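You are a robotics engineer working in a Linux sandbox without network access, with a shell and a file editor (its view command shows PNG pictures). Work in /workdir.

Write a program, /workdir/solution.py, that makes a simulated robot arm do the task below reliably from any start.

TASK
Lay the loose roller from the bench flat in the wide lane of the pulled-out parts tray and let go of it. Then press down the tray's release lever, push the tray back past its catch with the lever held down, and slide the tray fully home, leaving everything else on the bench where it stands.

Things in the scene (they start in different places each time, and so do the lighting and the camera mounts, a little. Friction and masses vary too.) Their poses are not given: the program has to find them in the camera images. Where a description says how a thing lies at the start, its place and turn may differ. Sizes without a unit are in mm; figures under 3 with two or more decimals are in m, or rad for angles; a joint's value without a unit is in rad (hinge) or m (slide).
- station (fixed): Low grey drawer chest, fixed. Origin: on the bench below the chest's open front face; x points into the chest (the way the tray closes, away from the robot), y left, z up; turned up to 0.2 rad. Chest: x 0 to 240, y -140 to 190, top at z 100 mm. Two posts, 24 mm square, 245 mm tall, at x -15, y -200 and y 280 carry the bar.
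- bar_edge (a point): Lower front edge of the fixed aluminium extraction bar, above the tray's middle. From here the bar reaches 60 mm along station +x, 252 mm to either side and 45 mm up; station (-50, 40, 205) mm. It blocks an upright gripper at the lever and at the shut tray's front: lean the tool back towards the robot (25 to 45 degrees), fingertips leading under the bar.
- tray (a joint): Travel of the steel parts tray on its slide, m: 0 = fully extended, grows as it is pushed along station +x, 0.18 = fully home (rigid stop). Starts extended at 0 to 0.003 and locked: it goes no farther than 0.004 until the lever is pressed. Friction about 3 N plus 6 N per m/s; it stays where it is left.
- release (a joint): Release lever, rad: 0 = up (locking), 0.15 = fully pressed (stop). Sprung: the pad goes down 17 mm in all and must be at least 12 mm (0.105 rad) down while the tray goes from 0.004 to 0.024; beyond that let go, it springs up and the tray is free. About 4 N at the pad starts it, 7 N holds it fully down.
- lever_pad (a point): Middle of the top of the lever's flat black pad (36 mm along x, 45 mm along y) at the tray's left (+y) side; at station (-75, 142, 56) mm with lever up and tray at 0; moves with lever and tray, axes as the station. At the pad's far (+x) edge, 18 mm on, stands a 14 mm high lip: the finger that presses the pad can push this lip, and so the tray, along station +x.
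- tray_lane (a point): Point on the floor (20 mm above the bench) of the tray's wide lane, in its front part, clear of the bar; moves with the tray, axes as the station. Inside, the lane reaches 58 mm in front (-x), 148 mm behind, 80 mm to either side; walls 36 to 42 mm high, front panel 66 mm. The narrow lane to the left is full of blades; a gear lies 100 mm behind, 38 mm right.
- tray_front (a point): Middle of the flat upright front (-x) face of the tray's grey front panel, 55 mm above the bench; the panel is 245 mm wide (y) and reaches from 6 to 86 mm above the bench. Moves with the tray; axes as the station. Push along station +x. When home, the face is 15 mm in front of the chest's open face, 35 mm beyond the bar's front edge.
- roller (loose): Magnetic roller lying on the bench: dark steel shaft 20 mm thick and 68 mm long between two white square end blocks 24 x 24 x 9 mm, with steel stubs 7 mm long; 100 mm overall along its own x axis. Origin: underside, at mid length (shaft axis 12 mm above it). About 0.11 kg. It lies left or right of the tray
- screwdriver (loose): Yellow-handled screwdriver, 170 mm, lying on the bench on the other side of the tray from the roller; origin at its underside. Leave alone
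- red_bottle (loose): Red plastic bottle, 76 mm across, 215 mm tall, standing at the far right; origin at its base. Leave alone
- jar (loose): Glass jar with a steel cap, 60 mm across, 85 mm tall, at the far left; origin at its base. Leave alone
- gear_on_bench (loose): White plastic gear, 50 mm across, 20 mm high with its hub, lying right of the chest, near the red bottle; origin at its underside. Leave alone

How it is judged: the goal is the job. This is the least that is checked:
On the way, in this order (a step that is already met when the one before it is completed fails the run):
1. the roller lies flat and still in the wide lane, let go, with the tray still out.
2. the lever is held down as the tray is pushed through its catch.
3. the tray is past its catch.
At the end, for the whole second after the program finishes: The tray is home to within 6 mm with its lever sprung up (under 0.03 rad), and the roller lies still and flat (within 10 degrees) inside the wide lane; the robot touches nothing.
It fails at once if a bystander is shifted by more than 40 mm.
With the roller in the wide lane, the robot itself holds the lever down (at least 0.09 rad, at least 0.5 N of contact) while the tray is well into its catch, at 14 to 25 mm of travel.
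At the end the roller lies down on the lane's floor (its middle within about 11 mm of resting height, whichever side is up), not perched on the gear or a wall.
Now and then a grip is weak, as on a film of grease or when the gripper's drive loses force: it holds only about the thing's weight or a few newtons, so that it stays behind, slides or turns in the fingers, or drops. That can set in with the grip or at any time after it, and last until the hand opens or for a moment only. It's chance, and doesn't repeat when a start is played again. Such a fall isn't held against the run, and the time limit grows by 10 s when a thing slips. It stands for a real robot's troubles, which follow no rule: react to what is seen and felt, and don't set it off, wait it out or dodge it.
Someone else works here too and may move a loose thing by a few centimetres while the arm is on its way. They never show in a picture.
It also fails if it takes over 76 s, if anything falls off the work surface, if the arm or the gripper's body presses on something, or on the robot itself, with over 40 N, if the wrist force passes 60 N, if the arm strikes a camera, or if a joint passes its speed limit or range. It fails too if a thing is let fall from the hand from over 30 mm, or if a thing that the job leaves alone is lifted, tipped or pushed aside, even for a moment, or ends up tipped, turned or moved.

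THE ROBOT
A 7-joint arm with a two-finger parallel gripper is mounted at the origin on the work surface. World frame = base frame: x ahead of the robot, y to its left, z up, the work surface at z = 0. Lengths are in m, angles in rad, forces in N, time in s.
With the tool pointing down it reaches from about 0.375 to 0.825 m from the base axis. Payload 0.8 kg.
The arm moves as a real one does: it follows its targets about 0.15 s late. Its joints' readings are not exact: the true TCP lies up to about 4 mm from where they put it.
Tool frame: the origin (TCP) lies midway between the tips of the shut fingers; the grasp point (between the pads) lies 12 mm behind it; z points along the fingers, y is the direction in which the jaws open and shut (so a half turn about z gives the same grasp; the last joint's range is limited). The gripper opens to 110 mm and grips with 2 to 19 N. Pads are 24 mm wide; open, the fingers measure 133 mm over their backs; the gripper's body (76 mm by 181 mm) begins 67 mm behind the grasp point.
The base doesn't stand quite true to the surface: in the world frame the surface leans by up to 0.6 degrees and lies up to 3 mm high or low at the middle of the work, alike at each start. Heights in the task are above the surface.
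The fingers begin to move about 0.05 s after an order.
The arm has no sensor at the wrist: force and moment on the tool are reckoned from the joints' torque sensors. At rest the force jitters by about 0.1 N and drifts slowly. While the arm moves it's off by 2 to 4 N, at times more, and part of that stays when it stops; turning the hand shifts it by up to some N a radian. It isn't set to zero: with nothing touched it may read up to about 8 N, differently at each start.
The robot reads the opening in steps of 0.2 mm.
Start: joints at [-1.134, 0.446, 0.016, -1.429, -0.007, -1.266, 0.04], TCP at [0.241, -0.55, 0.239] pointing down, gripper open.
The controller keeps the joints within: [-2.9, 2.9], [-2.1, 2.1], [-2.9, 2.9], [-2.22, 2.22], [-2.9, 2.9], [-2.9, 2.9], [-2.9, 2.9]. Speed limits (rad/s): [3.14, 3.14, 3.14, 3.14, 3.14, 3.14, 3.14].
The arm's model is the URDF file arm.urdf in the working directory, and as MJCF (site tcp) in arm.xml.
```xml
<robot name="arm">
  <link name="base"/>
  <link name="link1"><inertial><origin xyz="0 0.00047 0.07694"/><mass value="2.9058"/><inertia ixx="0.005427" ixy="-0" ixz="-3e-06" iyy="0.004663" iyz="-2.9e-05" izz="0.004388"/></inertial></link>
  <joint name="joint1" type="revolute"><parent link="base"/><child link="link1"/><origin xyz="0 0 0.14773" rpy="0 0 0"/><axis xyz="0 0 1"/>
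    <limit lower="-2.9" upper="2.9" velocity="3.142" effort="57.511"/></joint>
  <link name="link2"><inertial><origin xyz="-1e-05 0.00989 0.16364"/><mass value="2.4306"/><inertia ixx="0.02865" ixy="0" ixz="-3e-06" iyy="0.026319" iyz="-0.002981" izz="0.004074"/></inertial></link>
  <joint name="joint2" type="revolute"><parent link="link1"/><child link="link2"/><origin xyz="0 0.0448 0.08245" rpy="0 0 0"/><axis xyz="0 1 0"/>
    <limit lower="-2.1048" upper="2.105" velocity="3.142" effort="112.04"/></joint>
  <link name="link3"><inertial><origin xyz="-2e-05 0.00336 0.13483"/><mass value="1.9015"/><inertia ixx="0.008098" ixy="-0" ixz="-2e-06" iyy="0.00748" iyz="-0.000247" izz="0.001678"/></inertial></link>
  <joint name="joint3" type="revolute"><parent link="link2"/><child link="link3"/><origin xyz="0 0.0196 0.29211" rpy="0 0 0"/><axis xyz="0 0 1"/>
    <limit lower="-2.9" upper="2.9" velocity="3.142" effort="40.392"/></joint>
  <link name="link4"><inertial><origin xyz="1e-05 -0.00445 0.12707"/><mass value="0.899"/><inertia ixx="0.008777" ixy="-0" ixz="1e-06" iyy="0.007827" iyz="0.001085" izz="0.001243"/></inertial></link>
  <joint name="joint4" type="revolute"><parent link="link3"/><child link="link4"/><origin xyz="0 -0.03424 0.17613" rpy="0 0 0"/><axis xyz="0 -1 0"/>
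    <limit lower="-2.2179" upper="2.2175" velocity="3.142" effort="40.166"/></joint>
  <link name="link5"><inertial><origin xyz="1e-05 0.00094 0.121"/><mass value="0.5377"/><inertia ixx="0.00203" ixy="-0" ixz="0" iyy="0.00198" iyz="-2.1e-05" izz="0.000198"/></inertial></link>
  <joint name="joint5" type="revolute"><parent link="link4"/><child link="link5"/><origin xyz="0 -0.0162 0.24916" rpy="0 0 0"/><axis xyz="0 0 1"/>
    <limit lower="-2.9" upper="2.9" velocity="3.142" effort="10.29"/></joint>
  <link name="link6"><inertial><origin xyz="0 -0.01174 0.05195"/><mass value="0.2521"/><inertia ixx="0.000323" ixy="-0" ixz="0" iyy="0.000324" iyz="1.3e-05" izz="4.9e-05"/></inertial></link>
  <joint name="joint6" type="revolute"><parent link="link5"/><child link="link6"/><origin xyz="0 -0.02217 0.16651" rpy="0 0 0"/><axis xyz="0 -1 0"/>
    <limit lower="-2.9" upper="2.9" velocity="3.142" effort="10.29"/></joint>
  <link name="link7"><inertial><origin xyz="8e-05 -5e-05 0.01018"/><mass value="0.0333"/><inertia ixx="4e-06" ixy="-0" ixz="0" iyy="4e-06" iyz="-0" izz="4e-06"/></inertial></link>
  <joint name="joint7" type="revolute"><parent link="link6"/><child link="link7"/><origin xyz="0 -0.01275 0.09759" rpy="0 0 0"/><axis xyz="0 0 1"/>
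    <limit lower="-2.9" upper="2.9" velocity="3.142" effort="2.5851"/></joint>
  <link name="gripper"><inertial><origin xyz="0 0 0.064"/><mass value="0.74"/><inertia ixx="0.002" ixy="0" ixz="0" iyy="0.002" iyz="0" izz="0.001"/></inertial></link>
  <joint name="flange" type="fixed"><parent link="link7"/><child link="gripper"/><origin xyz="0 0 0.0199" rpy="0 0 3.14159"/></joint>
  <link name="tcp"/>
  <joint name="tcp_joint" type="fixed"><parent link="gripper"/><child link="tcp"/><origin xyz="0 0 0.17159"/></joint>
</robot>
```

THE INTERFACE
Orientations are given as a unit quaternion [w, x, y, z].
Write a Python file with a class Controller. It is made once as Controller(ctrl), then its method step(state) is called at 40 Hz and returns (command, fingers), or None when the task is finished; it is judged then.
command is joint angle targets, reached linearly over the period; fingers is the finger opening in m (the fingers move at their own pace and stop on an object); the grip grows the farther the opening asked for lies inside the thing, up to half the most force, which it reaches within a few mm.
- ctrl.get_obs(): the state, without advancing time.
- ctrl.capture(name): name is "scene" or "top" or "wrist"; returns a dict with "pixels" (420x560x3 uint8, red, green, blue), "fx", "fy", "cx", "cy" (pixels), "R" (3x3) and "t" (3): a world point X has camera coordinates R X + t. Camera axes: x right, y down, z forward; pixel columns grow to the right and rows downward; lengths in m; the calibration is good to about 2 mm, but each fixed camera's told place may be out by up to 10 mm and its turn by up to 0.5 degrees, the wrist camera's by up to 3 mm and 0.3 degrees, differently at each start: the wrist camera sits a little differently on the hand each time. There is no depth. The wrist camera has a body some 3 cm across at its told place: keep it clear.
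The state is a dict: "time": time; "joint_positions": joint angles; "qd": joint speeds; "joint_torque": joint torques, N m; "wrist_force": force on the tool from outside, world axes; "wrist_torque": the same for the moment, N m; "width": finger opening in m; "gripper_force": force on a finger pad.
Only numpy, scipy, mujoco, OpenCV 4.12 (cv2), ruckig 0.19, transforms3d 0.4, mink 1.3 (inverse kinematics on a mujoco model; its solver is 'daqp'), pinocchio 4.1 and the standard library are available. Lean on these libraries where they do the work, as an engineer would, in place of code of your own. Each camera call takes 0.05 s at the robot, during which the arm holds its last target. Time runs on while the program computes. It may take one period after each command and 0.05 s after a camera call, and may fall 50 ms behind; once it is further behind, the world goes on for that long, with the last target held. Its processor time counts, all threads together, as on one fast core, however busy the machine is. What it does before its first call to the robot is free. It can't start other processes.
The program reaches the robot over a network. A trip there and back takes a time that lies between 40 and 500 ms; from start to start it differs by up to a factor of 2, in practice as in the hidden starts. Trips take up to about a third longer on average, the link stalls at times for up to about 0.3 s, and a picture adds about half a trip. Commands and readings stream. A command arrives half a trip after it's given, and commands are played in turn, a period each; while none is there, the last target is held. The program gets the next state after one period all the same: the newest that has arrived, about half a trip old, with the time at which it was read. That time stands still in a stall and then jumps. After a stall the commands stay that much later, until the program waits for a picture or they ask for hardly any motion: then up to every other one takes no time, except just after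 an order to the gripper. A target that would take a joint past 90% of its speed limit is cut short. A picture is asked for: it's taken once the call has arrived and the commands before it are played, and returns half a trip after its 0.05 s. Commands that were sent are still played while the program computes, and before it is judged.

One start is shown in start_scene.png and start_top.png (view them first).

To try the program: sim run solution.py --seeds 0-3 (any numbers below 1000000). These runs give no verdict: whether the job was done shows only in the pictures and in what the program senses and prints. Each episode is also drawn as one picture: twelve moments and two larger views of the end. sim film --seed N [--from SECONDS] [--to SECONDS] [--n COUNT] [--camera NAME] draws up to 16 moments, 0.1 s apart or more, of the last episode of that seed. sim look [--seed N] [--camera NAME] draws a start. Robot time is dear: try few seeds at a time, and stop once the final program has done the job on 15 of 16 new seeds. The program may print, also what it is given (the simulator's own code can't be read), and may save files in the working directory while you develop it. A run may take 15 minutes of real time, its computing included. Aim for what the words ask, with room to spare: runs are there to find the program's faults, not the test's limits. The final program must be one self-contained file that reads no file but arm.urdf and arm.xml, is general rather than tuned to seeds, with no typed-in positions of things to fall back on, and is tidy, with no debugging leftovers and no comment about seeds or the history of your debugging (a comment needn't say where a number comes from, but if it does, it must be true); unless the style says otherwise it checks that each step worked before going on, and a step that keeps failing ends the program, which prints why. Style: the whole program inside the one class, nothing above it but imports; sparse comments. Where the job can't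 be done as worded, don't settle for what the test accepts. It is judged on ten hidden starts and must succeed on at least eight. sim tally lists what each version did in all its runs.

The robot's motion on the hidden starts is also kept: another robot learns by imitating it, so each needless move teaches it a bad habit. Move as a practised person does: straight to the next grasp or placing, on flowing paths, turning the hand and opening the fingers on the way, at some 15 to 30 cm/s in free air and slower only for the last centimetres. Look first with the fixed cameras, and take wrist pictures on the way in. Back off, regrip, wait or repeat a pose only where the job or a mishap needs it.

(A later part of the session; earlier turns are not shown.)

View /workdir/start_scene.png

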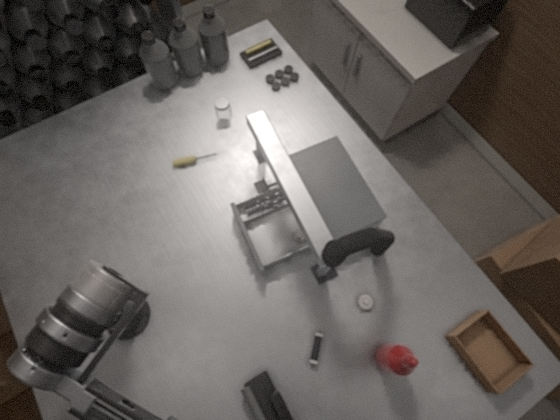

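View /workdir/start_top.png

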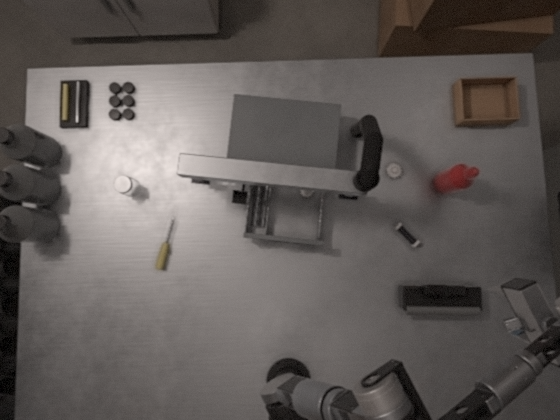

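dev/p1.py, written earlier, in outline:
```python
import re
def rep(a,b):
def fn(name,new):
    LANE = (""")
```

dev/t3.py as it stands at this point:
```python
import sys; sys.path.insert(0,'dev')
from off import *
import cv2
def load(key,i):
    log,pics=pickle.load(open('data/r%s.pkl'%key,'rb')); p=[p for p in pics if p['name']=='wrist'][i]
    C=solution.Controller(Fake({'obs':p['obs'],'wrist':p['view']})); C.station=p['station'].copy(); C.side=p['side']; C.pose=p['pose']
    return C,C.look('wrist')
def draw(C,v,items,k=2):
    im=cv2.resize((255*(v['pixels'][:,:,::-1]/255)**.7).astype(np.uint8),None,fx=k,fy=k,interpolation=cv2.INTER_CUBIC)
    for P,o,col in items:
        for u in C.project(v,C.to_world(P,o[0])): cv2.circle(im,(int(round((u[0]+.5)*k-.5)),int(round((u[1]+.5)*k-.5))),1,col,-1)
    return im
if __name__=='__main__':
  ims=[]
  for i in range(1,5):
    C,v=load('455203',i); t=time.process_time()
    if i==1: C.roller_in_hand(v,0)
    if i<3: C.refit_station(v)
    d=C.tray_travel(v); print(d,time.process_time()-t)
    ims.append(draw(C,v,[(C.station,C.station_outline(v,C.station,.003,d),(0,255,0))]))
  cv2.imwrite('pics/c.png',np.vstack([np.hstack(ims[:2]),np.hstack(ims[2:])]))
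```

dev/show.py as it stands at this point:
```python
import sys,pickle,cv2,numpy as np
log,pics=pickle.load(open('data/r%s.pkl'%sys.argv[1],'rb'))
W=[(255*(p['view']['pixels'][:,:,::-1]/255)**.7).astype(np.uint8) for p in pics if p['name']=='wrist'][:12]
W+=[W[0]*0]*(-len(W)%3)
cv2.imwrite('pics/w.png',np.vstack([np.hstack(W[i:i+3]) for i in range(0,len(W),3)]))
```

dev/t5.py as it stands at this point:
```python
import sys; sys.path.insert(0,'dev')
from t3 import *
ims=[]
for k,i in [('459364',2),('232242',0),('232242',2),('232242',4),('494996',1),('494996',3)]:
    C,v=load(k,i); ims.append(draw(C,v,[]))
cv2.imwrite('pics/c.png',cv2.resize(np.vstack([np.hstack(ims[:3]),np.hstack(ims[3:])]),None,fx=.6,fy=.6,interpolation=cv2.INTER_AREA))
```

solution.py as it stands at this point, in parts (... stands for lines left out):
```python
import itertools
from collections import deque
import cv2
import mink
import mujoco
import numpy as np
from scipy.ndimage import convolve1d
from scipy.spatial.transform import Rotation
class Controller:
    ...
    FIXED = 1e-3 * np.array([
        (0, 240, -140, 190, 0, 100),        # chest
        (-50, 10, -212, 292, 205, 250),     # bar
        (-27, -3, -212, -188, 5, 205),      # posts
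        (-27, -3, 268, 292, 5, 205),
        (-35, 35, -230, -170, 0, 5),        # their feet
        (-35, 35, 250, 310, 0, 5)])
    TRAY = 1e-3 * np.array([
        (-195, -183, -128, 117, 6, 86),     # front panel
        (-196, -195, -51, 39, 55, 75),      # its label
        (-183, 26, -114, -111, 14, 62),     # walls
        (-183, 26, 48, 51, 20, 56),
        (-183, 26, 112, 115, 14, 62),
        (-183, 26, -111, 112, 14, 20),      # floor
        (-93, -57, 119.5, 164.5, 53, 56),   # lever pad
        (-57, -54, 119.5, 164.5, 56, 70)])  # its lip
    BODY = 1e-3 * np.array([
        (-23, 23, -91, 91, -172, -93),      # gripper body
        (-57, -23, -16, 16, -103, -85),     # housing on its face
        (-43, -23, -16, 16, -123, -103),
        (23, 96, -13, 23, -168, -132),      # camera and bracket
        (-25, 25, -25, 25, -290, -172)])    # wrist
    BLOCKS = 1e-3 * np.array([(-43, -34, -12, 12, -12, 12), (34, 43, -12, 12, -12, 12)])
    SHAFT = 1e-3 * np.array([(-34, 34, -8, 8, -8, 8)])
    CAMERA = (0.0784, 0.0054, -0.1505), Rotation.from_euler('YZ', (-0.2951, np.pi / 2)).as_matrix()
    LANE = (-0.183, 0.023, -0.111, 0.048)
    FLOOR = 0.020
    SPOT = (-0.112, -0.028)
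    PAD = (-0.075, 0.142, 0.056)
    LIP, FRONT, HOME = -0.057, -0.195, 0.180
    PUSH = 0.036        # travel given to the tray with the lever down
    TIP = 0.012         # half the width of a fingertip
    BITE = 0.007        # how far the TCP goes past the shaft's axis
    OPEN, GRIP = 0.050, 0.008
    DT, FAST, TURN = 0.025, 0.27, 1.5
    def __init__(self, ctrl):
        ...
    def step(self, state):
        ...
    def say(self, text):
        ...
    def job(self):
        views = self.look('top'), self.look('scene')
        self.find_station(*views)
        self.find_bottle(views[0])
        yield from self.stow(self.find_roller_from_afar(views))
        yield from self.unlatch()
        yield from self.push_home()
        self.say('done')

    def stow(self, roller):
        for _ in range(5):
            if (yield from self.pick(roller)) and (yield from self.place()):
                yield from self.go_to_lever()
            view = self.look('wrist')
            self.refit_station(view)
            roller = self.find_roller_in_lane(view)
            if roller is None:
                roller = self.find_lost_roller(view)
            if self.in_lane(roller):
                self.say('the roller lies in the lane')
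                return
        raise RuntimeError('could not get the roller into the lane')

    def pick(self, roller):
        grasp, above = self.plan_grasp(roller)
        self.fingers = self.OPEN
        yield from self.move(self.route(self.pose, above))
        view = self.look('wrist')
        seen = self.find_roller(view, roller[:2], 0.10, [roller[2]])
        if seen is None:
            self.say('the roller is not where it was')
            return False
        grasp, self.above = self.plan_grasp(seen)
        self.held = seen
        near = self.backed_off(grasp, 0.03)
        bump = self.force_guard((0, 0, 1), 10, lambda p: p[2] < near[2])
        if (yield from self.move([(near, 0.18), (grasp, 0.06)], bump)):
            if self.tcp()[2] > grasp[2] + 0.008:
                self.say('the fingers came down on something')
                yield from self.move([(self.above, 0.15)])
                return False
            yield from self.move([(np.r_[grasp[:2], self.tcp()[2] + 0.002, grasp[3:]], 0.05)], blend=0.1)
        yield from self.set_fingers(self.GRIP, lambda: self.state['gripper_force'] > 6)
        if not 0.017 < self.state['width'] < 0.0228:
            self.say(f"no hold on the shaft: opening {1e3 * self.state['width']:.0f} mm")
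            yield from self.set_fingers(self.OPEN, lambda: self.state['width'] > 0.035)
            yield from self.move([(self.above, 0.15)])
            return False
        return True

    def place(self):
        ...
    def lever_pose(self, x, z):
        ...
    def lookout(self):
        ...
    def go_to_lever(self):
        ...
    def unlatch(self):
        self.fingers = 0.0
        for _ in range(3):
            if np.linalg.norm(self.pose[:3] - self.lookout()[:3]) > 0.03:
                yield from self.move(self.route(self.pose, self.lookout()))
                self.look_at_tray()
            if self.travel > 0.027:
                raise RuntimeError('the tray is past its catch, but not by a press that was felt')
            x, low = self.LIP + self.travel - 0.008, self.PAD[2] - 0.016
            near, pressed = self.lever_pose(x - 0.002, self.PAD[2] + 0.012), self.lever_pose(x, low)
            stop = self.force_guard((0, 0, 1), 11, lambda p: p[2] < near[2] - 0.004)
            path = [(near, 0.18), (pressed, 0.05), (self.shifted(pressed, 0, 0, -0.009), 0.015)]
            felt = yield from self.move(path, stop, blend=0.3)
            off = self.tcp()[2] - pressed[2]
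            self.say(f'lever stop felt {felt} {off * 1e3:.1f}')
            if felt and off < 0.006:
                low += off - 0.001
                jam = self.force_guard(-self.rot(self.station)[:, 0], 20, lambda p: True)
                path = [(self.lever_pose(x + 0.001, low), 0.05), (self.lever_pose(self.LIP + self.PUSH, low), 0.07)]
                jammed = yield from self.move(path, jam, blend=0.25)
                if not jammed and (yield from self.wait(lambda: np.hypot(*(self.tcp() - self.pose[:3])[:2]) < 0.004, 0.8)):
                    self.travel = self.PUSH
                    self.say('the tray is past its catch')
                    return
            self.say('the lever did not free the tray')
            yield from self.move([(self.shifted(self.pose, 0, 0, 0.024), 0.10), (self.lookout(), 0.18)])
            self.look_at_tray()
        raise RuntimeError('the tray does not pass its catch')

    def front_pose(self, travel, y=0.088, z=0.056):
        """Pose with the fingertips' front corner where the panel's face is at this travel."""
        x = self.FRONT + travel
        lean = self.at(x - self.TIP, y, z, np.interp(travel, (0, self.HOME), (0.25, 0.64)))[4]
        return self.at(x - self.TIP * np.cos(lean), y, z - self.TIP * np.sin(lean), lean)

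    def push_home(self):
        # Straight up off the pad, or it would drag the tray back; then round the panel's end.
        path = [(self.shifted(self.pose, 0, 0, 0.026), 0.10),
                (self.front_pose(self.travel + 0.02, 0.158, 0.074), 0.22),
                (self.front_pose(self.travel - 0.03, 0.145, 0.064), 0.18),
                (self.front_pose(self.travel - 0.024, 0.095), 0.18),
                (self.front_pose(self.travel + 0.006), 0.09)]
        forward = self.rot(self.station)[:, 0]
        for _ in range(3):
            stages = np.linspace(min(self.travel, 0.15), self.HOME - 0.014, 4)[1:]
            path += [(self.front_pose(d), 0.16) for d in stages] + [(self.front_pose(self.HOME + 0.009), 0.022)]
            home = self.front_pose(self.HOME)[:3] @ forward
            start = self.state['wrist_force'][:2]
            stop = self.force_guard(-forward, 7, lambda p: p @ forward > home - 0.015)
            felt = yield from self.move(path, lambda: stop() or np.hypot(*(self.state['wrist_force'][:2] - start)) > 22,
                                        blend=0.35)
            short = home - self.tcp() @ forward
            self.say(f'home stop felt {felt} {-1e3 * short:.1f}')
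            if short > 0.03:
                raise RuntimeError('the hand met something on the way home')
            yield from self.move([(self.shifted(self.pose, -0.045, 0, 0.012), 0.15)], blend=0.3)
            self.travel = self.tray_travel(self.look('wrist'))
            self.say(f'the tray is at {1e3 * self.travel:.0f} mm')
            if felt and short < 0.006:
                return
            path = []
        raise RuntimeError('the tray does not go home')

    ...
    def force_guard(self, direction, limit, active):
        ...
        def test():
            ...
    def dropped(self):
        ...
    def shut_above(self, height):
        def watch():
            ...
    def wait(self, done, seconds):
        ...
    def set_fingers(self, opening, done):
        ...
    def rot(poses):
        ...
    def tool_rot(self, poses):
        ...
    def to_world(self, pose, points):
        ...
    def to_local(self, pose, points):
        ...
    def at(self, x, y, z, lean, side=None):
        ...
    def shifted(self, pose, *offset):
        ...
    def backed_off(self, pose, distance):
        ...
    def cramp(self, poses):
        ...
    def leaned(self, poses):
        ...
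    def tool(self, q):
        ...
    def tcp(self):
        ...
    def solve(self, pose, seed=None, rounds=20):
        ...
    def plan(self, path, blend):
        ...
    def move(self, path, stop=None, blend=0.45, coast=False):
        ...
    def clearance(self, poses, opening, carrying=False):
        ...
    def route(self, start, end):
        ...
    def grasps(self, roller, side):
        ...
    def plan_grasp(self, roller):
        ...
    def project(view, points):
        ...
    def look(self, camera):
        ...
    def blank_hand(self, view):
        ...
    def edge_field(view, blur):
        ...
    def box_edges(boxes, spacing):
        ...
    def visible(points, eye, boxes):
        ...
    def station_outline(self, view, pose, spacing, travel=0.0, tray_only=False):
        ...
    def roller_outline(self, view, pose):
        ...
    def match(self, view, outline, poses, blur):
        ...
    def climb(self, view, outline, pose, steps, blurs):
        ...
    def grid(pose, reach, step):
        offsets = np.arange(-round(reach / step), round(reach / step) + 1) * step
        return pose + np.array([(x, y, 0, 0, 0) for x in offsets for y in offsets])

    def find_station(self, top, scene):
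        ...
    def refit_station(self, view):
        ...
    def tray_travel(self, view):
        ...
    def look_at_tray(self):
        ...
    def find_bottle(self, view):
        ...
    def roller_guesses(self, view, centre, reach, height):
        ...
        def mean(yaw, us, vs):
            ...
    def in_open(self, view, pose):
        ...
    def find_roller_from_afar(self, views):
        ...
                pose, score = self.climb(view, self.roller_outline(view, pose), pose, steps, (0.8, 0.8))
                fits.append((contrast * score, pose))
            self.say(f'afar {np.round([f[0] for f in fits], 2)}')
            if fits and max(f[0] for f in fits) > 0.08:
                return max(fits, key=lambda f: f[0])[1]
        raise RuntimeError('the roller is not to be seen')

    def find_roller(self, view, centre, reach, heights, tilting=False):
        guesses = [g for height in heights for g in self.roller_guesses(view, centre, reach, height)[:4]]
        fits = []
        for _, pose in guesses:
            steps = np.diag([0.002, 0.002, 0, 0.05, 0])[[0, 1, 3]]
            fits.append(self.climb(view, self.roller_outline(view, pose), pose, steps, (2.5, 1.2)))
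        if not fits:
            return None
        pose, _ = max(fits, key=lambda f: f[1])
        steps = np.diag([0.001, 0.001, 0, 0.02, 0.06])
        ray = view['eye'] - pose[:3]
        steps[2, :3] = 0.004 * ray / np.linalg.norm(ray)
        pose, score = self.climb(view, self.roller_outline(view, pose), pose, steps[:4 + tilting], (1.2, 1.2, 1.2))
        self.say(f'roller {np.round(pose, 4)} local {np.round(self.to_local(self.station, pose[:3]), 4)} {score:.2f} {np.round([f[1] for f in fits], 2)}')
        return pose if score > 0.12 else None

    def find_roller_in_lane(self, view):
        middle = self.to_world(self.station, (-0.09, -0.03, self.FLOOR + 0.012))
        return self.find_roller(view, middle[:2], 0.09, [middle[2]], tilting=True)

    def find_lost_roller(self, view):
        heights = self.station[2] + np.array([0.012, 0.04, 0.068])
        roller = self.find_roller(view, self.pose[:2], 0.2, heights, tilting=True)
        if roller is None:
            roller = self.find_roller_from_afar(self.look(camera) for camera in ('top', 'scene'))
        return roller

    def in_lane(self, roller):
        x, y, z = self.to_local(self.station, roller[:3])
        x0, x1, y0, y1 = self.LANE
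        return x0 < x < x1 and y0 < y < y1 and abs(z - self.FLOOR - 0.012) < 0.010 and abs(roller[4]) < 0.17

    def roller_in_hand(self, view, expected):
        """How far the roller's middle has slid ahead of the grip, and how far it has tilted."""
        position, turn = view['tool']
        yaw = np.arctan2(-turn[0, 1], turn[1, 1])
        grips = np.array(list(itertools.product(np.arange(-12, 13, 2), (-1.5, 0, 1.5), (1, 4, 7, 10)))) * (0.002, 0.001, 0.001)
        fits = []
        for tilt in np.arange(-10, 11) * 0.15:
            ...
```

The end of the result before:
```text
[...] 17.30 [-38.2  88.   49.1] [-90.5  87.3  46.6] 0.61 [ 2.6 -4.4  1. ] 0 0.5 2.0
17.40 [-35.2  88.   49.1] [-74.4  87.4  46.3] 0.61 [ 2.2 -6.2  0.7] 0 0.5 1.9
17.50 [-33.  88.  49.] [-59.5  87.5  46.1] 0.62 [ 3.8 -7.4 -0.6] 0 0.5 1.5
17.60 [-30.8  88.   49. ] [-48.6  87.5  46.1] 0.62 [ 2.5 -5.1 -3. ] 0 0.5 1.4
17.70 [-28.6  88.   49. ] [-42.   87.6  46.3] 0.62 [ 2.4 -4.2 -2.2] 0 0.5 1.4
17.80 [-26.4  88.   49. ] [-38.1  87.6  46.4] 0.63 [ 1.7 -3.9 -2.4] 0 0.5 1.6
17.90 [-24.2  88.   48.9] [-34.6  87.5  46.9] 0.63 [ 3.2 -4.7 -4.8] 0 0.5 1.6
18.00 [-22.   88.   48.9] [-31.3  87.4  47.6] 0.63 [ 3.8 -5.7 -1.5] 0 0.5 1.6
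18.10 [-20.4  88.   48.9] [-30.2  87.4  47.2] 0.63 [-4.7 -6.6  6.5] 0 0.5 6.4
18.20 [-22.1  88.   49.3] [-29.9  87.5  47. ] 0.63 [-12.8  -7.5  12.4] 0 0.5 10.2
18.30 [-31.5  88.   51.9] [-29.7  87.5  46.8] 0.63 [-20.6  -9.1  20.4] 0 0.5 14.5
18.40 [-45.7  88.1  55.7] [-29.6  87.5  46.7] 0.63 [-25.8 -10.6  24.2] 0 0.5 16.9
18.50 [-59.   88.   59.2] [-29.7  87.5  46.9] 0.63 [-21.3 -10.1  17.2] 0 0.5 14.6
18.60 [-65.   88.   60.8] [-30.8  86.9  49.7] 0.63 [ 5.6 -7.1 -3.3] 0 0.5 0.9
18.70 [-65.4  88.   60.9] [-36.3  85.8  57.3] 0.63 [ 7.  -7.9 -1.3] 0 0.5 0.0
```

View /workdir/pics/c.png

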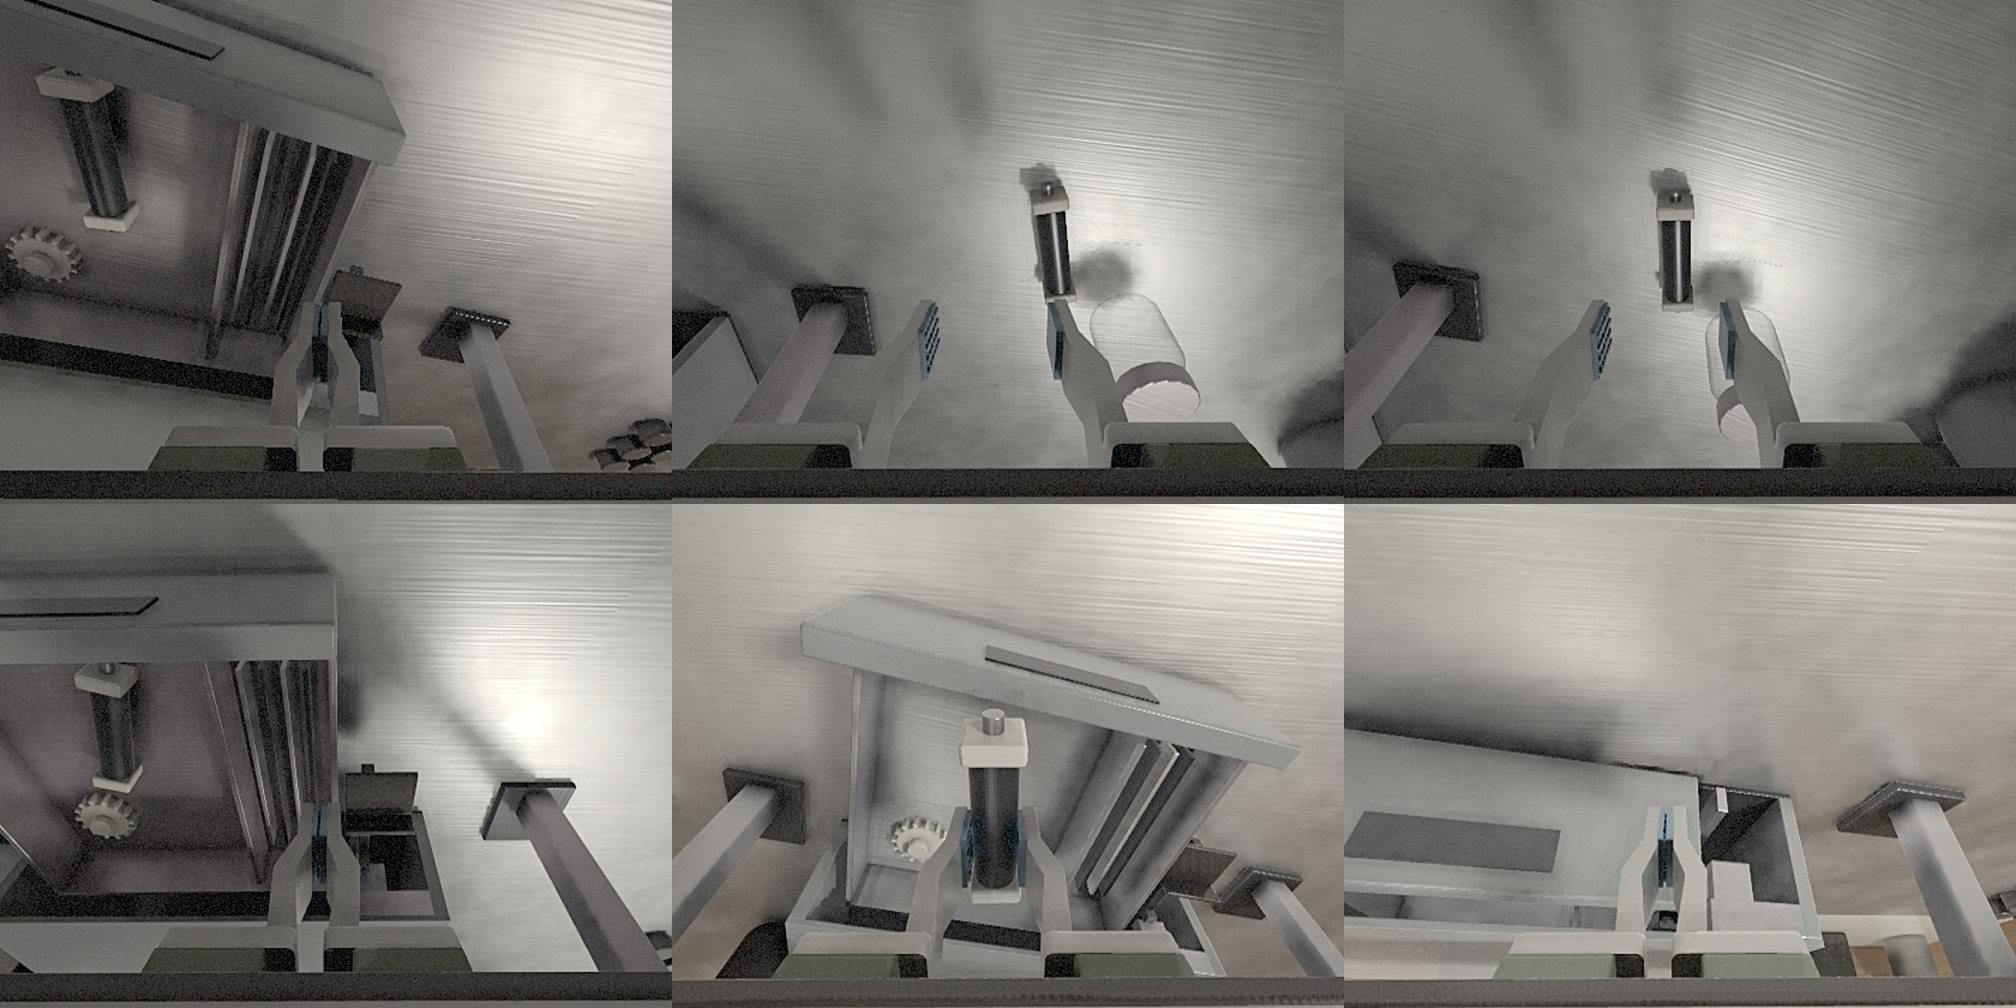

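```bash
cd /workdir; cat > dev/p7.py <<'E'
import sys; sys.path.insert(0,'dev')
import p1; from p1 import rep,fn
fn('find_roller','''
    def contrast(self, view, poses):
        """From 0 to 1: how much brighter the roller's blocks would be than its shaft."""
        blocks = list(itertools.product((-0.0385, 0.0385), (-0.006, 0.006), [0.012]))
        shaft = list(itertools.product((-0.02, -0.007, 0.007, 0.02), (-0.004, 0.004), [0.004]))
        points = np.array(blocks + shaft) @ self.rot(poses).transpose(0, 2, 1) + poses[:, None, :3]
        grey = cv2.remap(view['grey'], self.project(view, points).astype(np.float32), None,
                         cv2.INTER_LINEAR, borderMode=cv2.BORDER_REPLICATE)
        return np.clip((grey[:, :4].mean(1) - np.median(grey[:, 4:], 1)) / 0.45, 0, 1)

    def fit_roller(self, view, pose, height=False, tilt=False):
        steps = np.diag([0.002, 0.002, 0, 0.05, 0.10])
        ray = view['eye'] - pose[:3]
        steps[2, :3] = 0.006 * ray / np.linalg.norm(ray)
        steps = steps[[True, True, height, True, tilt]]
        pose, score = self.climb(view, self.roller_outline(view, pose), pose, steps, (2.5, 1.2, 1.2))
        return score * self.contrast(view, pose[None])[0], pose

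    def search_roller(self, view, middle, reach, turn, free=False):
        """Best (score, pose) of the roller within reach and turn of a pose."""
        poses = self.grid(middle, reach, 0.004)
        found = []
        for yaw in middle[3] + np.arange(-turn, turn + 0.01, 0.13):
            poses[:, 3] = yaw
            outline = [part[::2] for part in self.roller_outline(view, np.r_[middle[:3], yaw, middle[4]])]
            scores = self.match(view, outline, poses, 2.5)
            best = np.argsort(-scores)[:60]
            scores = scores[best] * (0.2 + self.contrast(view, poses[best]))
            found.append((scores.max(), poses[best[scores.argmax()]]))
        fits = [self.fit_roller(view, pose, free, free) for _, pose in sorted(found, key=lambda f: -f[0])[:3]]
        return max(fits, key=lambda f: f[0])
''')
fn('find_roller_in_lane','''
    def find_roller_near(self, view, roller):
        score, pose = self.search_roller(view, roller, 0.06, 0.78)
        score, pose = self.fit_roller(view, pose, height=True, tilt=bool(roller[4]))
        self.say(f'roller {np.round(pose, 4)} local {np.round(self.to_local(self.station, pose[:3]), 4)} {score:.2f}')
        return pose if score > self.SURE else None

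    def find_roller_in_lane(self, view):
        middle = np.r_[self.to_world(self.station, (*self.SPOT, self.FLOOR + 0.012)), self.station[3], 0]
        score, pose = self.search_roller(view, middle, 0.04, 0.52)
        self.say(f'in lane {np.round(self.to_local(self.station, pose[:3]), 4)} {score:.2f}')
        return self.settle(view, score, pose) if score > self.SURE else None

    def settle(self, view, score, pose):
        """A pose lying flat, unless a raised or tilted one fits the picture clearly better."""
        free_score, free = self.fit_roller(view, pose, height=True, tilt=True)
        self.say(f'free {np.round(self.to_local(self.station, free[:3]), 4)} {free[4]:.2f} {free_score:.2f}')
        return free if free_score > 1.3 * score else pose
''')
fn('find_lost_roller','''
    def find_lost_roller(self, view):
        fits = []
        for centre, reach, height in ((self.pose[:3], 0.19, 0.012),
                                      (self.to_world(self.station, (-0.09, -0.03, 0)), 0.08, 0.032),
                                      (self.to_world(self.station, (-0.10, 0.02, 0)), 0.15, 0.062)):
            middle = np.array([*centre[:2], self.station[2] + height, 0, 0])
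            fits.append(self.search_roller(view, middle, reach, np.pi / 2, free=height > 0.05))
        self.say(f'lost {[(round(f[0], 2), np.round(f[1], 3)) for f in fits]}')
        score, pose = max(fits, key=lambda f: f[0])
        if score > self.SURE:
            return self.settle(view, score, pose)
        return self.find_roller_from_afar(self.look(camera) for camera in ('top', 'scene'))
''')
rep("self.find_roller(view, roller[:2], 0.10, [roller[2]])","self.find_roller_near(view, roller)")
rep("    DT, FAST","    SURE = 0.12         # edge agreement from which the roller counts as seen\n    DT, FAST")
rep("np.array([(x, y, 0, 0, 0) for x in offsets for y in offsets])","np.pad(np.stack(np.meshgrid(offsets, offsets), -1).reshape(-1, 2), ((0, 0), (0, 3)))")
rep("""self.HOME - 0.014, 4)[1:]
            path += [(self.front_pose(d), 0.16) for d in stages] + [(self.front_pose(self.HOME + 0.009), 0.022)]
""","""self.HOME - 0.022, 4)[1:]
            path += [(self.front_pose(d), 0.16) for d in stages]
            path += [(self.front_pose(self.HOME - 0.007), 0.05), (self.front_pose(self.HOME + 0.008), 0.013)]
""")
rep("-0.045, 0, 0.012), 0.15)], blend=0.3)","-0.045, 0, 0.012), 0.15)], blend=0.2)")
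rep("self.PAD[2] - 0.016","self.PAD[2] - 0.018")
rep("self.shifted(pressed, 0, 0, -0.009)","self.shifted(pressed, 0, 0, -0.010)")
fn('front_pose','''
    def front_pose(self, travel, y=0.088, z=0.056):
        """Pose with the fingertips' front corner where the panel's face is at this travel."""
        x = self.FRONT + travel
        yaw, lean = self.at(x - self.TIP, y, z, np.interp(travel, (0, self.HOME), (0.25, 0.64)))[3:]
        lead = self.TIP * np.cos(lean) + 0.008 * abs(np.sin(yaw - self.station[3]))
        return self.at(x - lead, y, z - self.TIP * np.sin(lean), lean)
''')
open('solution.py','w').write(p1.s)
E
python dev/p7.py; sed -i 's/def find_roller(s/def find_roller_near(s/' dev/mc.py
cat > dev/t6.py <<'E'
import sys; sys.path.insert(0,'dev')
from t3 import *
ims=[]
for k in sys.argv[1:]:
  log,pics=pickle.load(open('data/r%s.pkl'%k,'rb')); W=[p for p in pics if p['name']=='wrist']
  for i,p in enumerate(W):
    C,v=load(k,i); w=p['obs']['width']; t=time.process_time(); it=[]
    if w>.03:
        r=np.r_[C.backed_off(p['pose'],-.093)[:2],.012,p['pose'][3]%(2*np.pi),0]; r=C.find_roller_near(v,r)
    elif w>.01:
        C.refit_station(v); s,tl=C.roller_in_hand(v,0); pos,turn=v['tool']; r=np.r_[pos-.007*turn[:,2],np.arctan2(-turn[0,1],turn[1,1]),tl]; r[:3]+=s*C.rot(r)[:,0]
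    elif p['travel']<.01:
        C.refit_station(v); r=C.find_roller_in_lane(v)
    else: continue
    print(k,i,'time %.2f'%(time.process_time()-t))
    if w>.03 or w<.01:
        t=time.process_time(); C.find_roller_from_afar=lambda v:None; C.find_lost_roller(v); print('   time %.2f'%(time.process_time()-t))
    ims.append(draw(C,v,[(r,C.roller_outline(v,r),(0,255,0))] if r is not None else [])[40:720,20:760])
ims+=[ims[0]*0]*(-len(ims)%4)
cv2.imwrite('pics/c.png',cv2.resize(np.vstack([np.hstack(ims[i:i+4]) for i in range(0,len(ims),4)]),None,fx=.67,fy=.67,interpolation=cv2.INTER_AREA))
E
python dev/t6.py 494996 455203 459364 232242 | cut -c1-220; for k in 494996 455203 459364 232242; do python - <<E
import pickle,numpy as np
log,_=pickle.load(open('data/r$k.pkl','rb'))
f=np.array([l[2] for l in log]); F=np.array([l[0]['wrist_force'][2] for l in log])
i=np.argmax(f==.008); j=np.argmax(f==.042); print(F[i-24:i+24:3].round(0),F[j-24:j+24:3].round(0))
E
done
```

View /workdir/pics/c.png

```text
  4.5 s  roller [ 0.452  0.313 -0.013  1.328  0.   ] local [-0.259  0.327 -0.013] 0.08
494996 0 time 0.05
  4.5 s  lost [(np.float32(0.05), array([0.439, 0.304, 0.012, 1.512, 0.   ])), (np.float32(0.0), array([ 0.467, -0.15 ,  0.032,  1.549,  0.   ])), (np.float32(0.04), array([ 0.466,  0.09 ,  0.06 ,  1.562, -0.225]))]
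   time 0.93
  8.8 s  station [ 0.645 -0.054  0.002 -0.19   0.   ] [3.  4.  1.5 8.  0. ] 0.25 n=432
  8.8 s  in hand 0.19 -0.008 0.00 [0.05 0.05 0.02 0.01 0.01 0.05 0.03 0.09 0.12 0.11 0.19 0.17 0.12 0.1  0.09 0.07 0.09 0.09 0.1  0.09 0.07]
494996 1 time 0.03
 11.8 s  station [ 0.646 -0.054 -0.001 -0.186  0.   ] [ 1.5  0.5 -2.5  4.   0. ] 0.24 n=298
 11.8 s  in lane [-0.113 -0.031  0.032] 0.38
 11.8 s  free [-0.11  -0.033  0.027] 0.05 0.42
494996 2 time 0.04
 11.8 s  lost [(np.float32(0.08), array([0.601, 0.035, 0.011, 1.262, 0.   ])), (np.float32(0.02), array([ 0.52 , -0.065,  0.031,  1.424,  0.   ])), (np.float32(0.1), array([0.59 , 0.034, 0.048, 1.724, 0.225]))]
   time 0.85
  2.7 s  roller [ 0.505 -0.298  0.016  0.522  0.   ] local [-0.21  -0.261  0.016] 0.08
455203 0 time 0.04
  2.7 s  lost [(np.float32(0.03), array([ 0.494, -0.313,  0.012,  1.699,  0.   ])), (np.float32(0.0), array([ 0.642, -0.116,  0.032,  1.549,  0.   ])), (np.float32(0.0), array([ 0.483, -0.036,  0.046,  1.699,  0.   ]))]
   time 0.83
  6.6 s  station [ 0.669 -0.009 -0.001  0.182  0.   ] [ 4.5 -5.  -0.5  2.   0. ] 0.25 n=416
  6.6 s  in hand 0.14 -0.004 0.15 [ 0.06  0.06  0.07  0.01  0.    0.01 -0.01  0.07  0.09  0.09  0.14  0.14  0.1   0.1   0.08  0.08  0.07  0.08  0.07  0.07  0.07]
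455203 1 time 0.03
  9.6 s  station [ 0.668 -0.009 -0.001  0.178  0.   ] [-1.   0.5  0.  -4.   0. ] 0.24 n=356
  9.6 s  in lane [-0.117 -0.031  0.032] 0.28
  9.6 s  free [-0.1   -0.047  0.009] 0.20 0.38
455203 2 time 0.04
  9.6 s  lost [(np.float32(0.08), array([0.527, 0.036, 0.012, 1.737, 0.   ])), (np.float32(0.01), array([ 0.566, -0.067,  0.032,  1.649,  0.   ])), (np.float32(0.08), array([0.508, 0.041, 0.05 , 1.774, 0.1  ]))]
   time 0.81
  4.7 s  roller [0.556 0.347 0.024 0.924 0.   ] local [-0.179  0.416  0.024] 0.08
459364 0 time 0.04
  4.7 s  lost [(np.float32(-0.01), array([0.567, 0.351, 0.012, 1.699, 0.   ])), (np.float32(0.0), array([ 0.49 , -0.187,  0.032,  1.549,  0.   ])), (np.float32(0.0), array([ 0.417, -0.208,  0.062,  1.549,  0.   ]))]
   time 0.87
  9.3 s  station [ 0.669 -0.093 -0.001 -0.164  0.   ] [ 5. -1. -1.  0.  0.] 0.24 n=427
  9.3 s  in hand 0.16 0.000 0.00 [0.04 0.03 0.04 0.05 0.02 0.04 0.04 0.05 0.11 0.11 0.16 0.12 0.08 0.06 0.06 0.05 0.06 0.06 0.05 0.04 0.04]
459364 1 time 0.03
 12.3 s  station [ 0.669 -0.092 -0.002 -0.16   0.   ] [ 0.   1.5 -1.   4.   0. ] 0.21 n=301
 12.3 s  in lane [-0.116 -0.029  0.032] 0.30
 12.3 s  free [-0.112 -0.032  0.025] 0.08 0.35
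459364 2 time 0.04
 12.3 s  lost [(np.float32(0.13), array([0.566, 0.003, 0.01 , 1.399, 0.   ])), (np.float32(0.01), array([ 0.559, -0.112,  0.03 ,  1.212,  0.   ])), (np.float32(0.09), array([0.534, 0.002, 0.068, 1.737, 0.2  ]))]
 12.3 s  free [-0.11   0.082 -0.002] 0.10 0.03
   time 0.86
  4.7 s  roller [0.513 0.404 0.015 0.774 0.   ] local [-0.094  0.451  0.015] 0.09
232242 0 time 0.04
  4.7 s  lost [(np.float32(0.05), array([0.517, 0.42 , 0.012, 1.262, 0.   ])), (np.float32(0.0), array([ 0.456, -0.156,  0.032,  1.549,  0.   ])), (np.float32(0.04), array([0.586, 0.15 , 0.076, 1.624, 0.   ]))]
   time 0.88
  4.9 s  roller [ 0.529  0.403 -0.003  0.612  0.   ] local [-0.078  0.449 -0.003] 0.22
232242 1 time 0.04
  4.9 s  lost [(np.float32(0.06), array([0.522, 0.421, 0.012, 1.249, 0.   ])), (np.float32(0.0), array([ 0.456, -0.156,  0.032,  1.549,  0.   ])), (np.float32(0.02), array([ 0.592,  0.111,  0.052,  1.537, -0.15 ]))]
   time 0.89
  5.7 s  roller [ 0.533  0.403 -0.005  0.607  0.   ] local [-0.074  0.449 -0.005] 0.21
232242 2 time 0.04
  5.7 s  lost [(np.float32(0.03), array([0.502, 0.412, 0.012, 1.137, 0.   ])), (np.float32(0.0), array([ 0.456, -0.156,  0.032,  1.549,  0.   ])), (np.float32(0.0), array([ 0.372, -0.179,  0.062,  1.549,  0.   ]))]
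   time 0.88
 10.4 s  station [ 0.625 -0.037 -0.004  0.03   0.   ] [ 0.5  6.  -3.5 -8.   0. ] 0.28 n=363
 10.4 s  in hand 0.17 0.000 0.00 [0.03 0.04 0.04 0.04 0.03 0.06 0.06 0.06 0.14 0.14 0.17 0.16 0.12 0.1  0.08 0.08 0.06 0.06 0.06 0.06 0.04]
232242 3 time 0.03
 13.4 s  station [ 0.624 -0.037 -0.001  0.034  0.   ] [-1.  -0.5  2.5  4.   0. ] 0.27 n=343
 13.4 s  in lane [-0.114 -0.031  0.032] 0.06
232242 4 time 0.03
 13.4 s  lost [(np.float32(0.16), array([0.655, 0.119, 0.011, 1.874, 0.   ])), (np.float32(0.02), array([ 0.511, -0.068,  0.031,  1.649,  0.   ])), (np.float32(0.13), array([ 0.467,  0.061,  0.067,  1.612, -0.3  ]))]
 13.4 s  free [0.027 0.152 0.022] -0.03 0.22
   time 0.82
[-1. -3. -1. -2. -4. -3. -2. -1. -3. -2. -3. -3. -3. -3. -3. -3.] [-4. -3. -3. -4. -4. -3. -3. -1. -3. -2. -3. -1. -1. -2. -2. -2.]
[-1. -3. -4. -5. -5. -3. -0. -3. -4. -3. -4. -3. -3. -4. -4. -4.] [-3. -4. -2. -4. -2. -4. -3. -2. -2. -3. -2. -1. -0. -1. -1. -1.]
[-3. -2. -3. -2. -1. -3. -3. -3. -4.  3.  4. -3. -1. -1. -0.  0.] [-4. -4. -7. -6. -7. -5. -5. -6. -5. -5. -5. -4. -4. -4. -4. -4.]
[-1.  1.  1.  2.  2.  1. -0.  0.  0.  1.  1.  1.  1.  1.  1.  1.] [ 0. -0. -1. -3. -1. -1. -3. -1. -0. 10. -1.  7.  6.  6.  6.  5.]
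```

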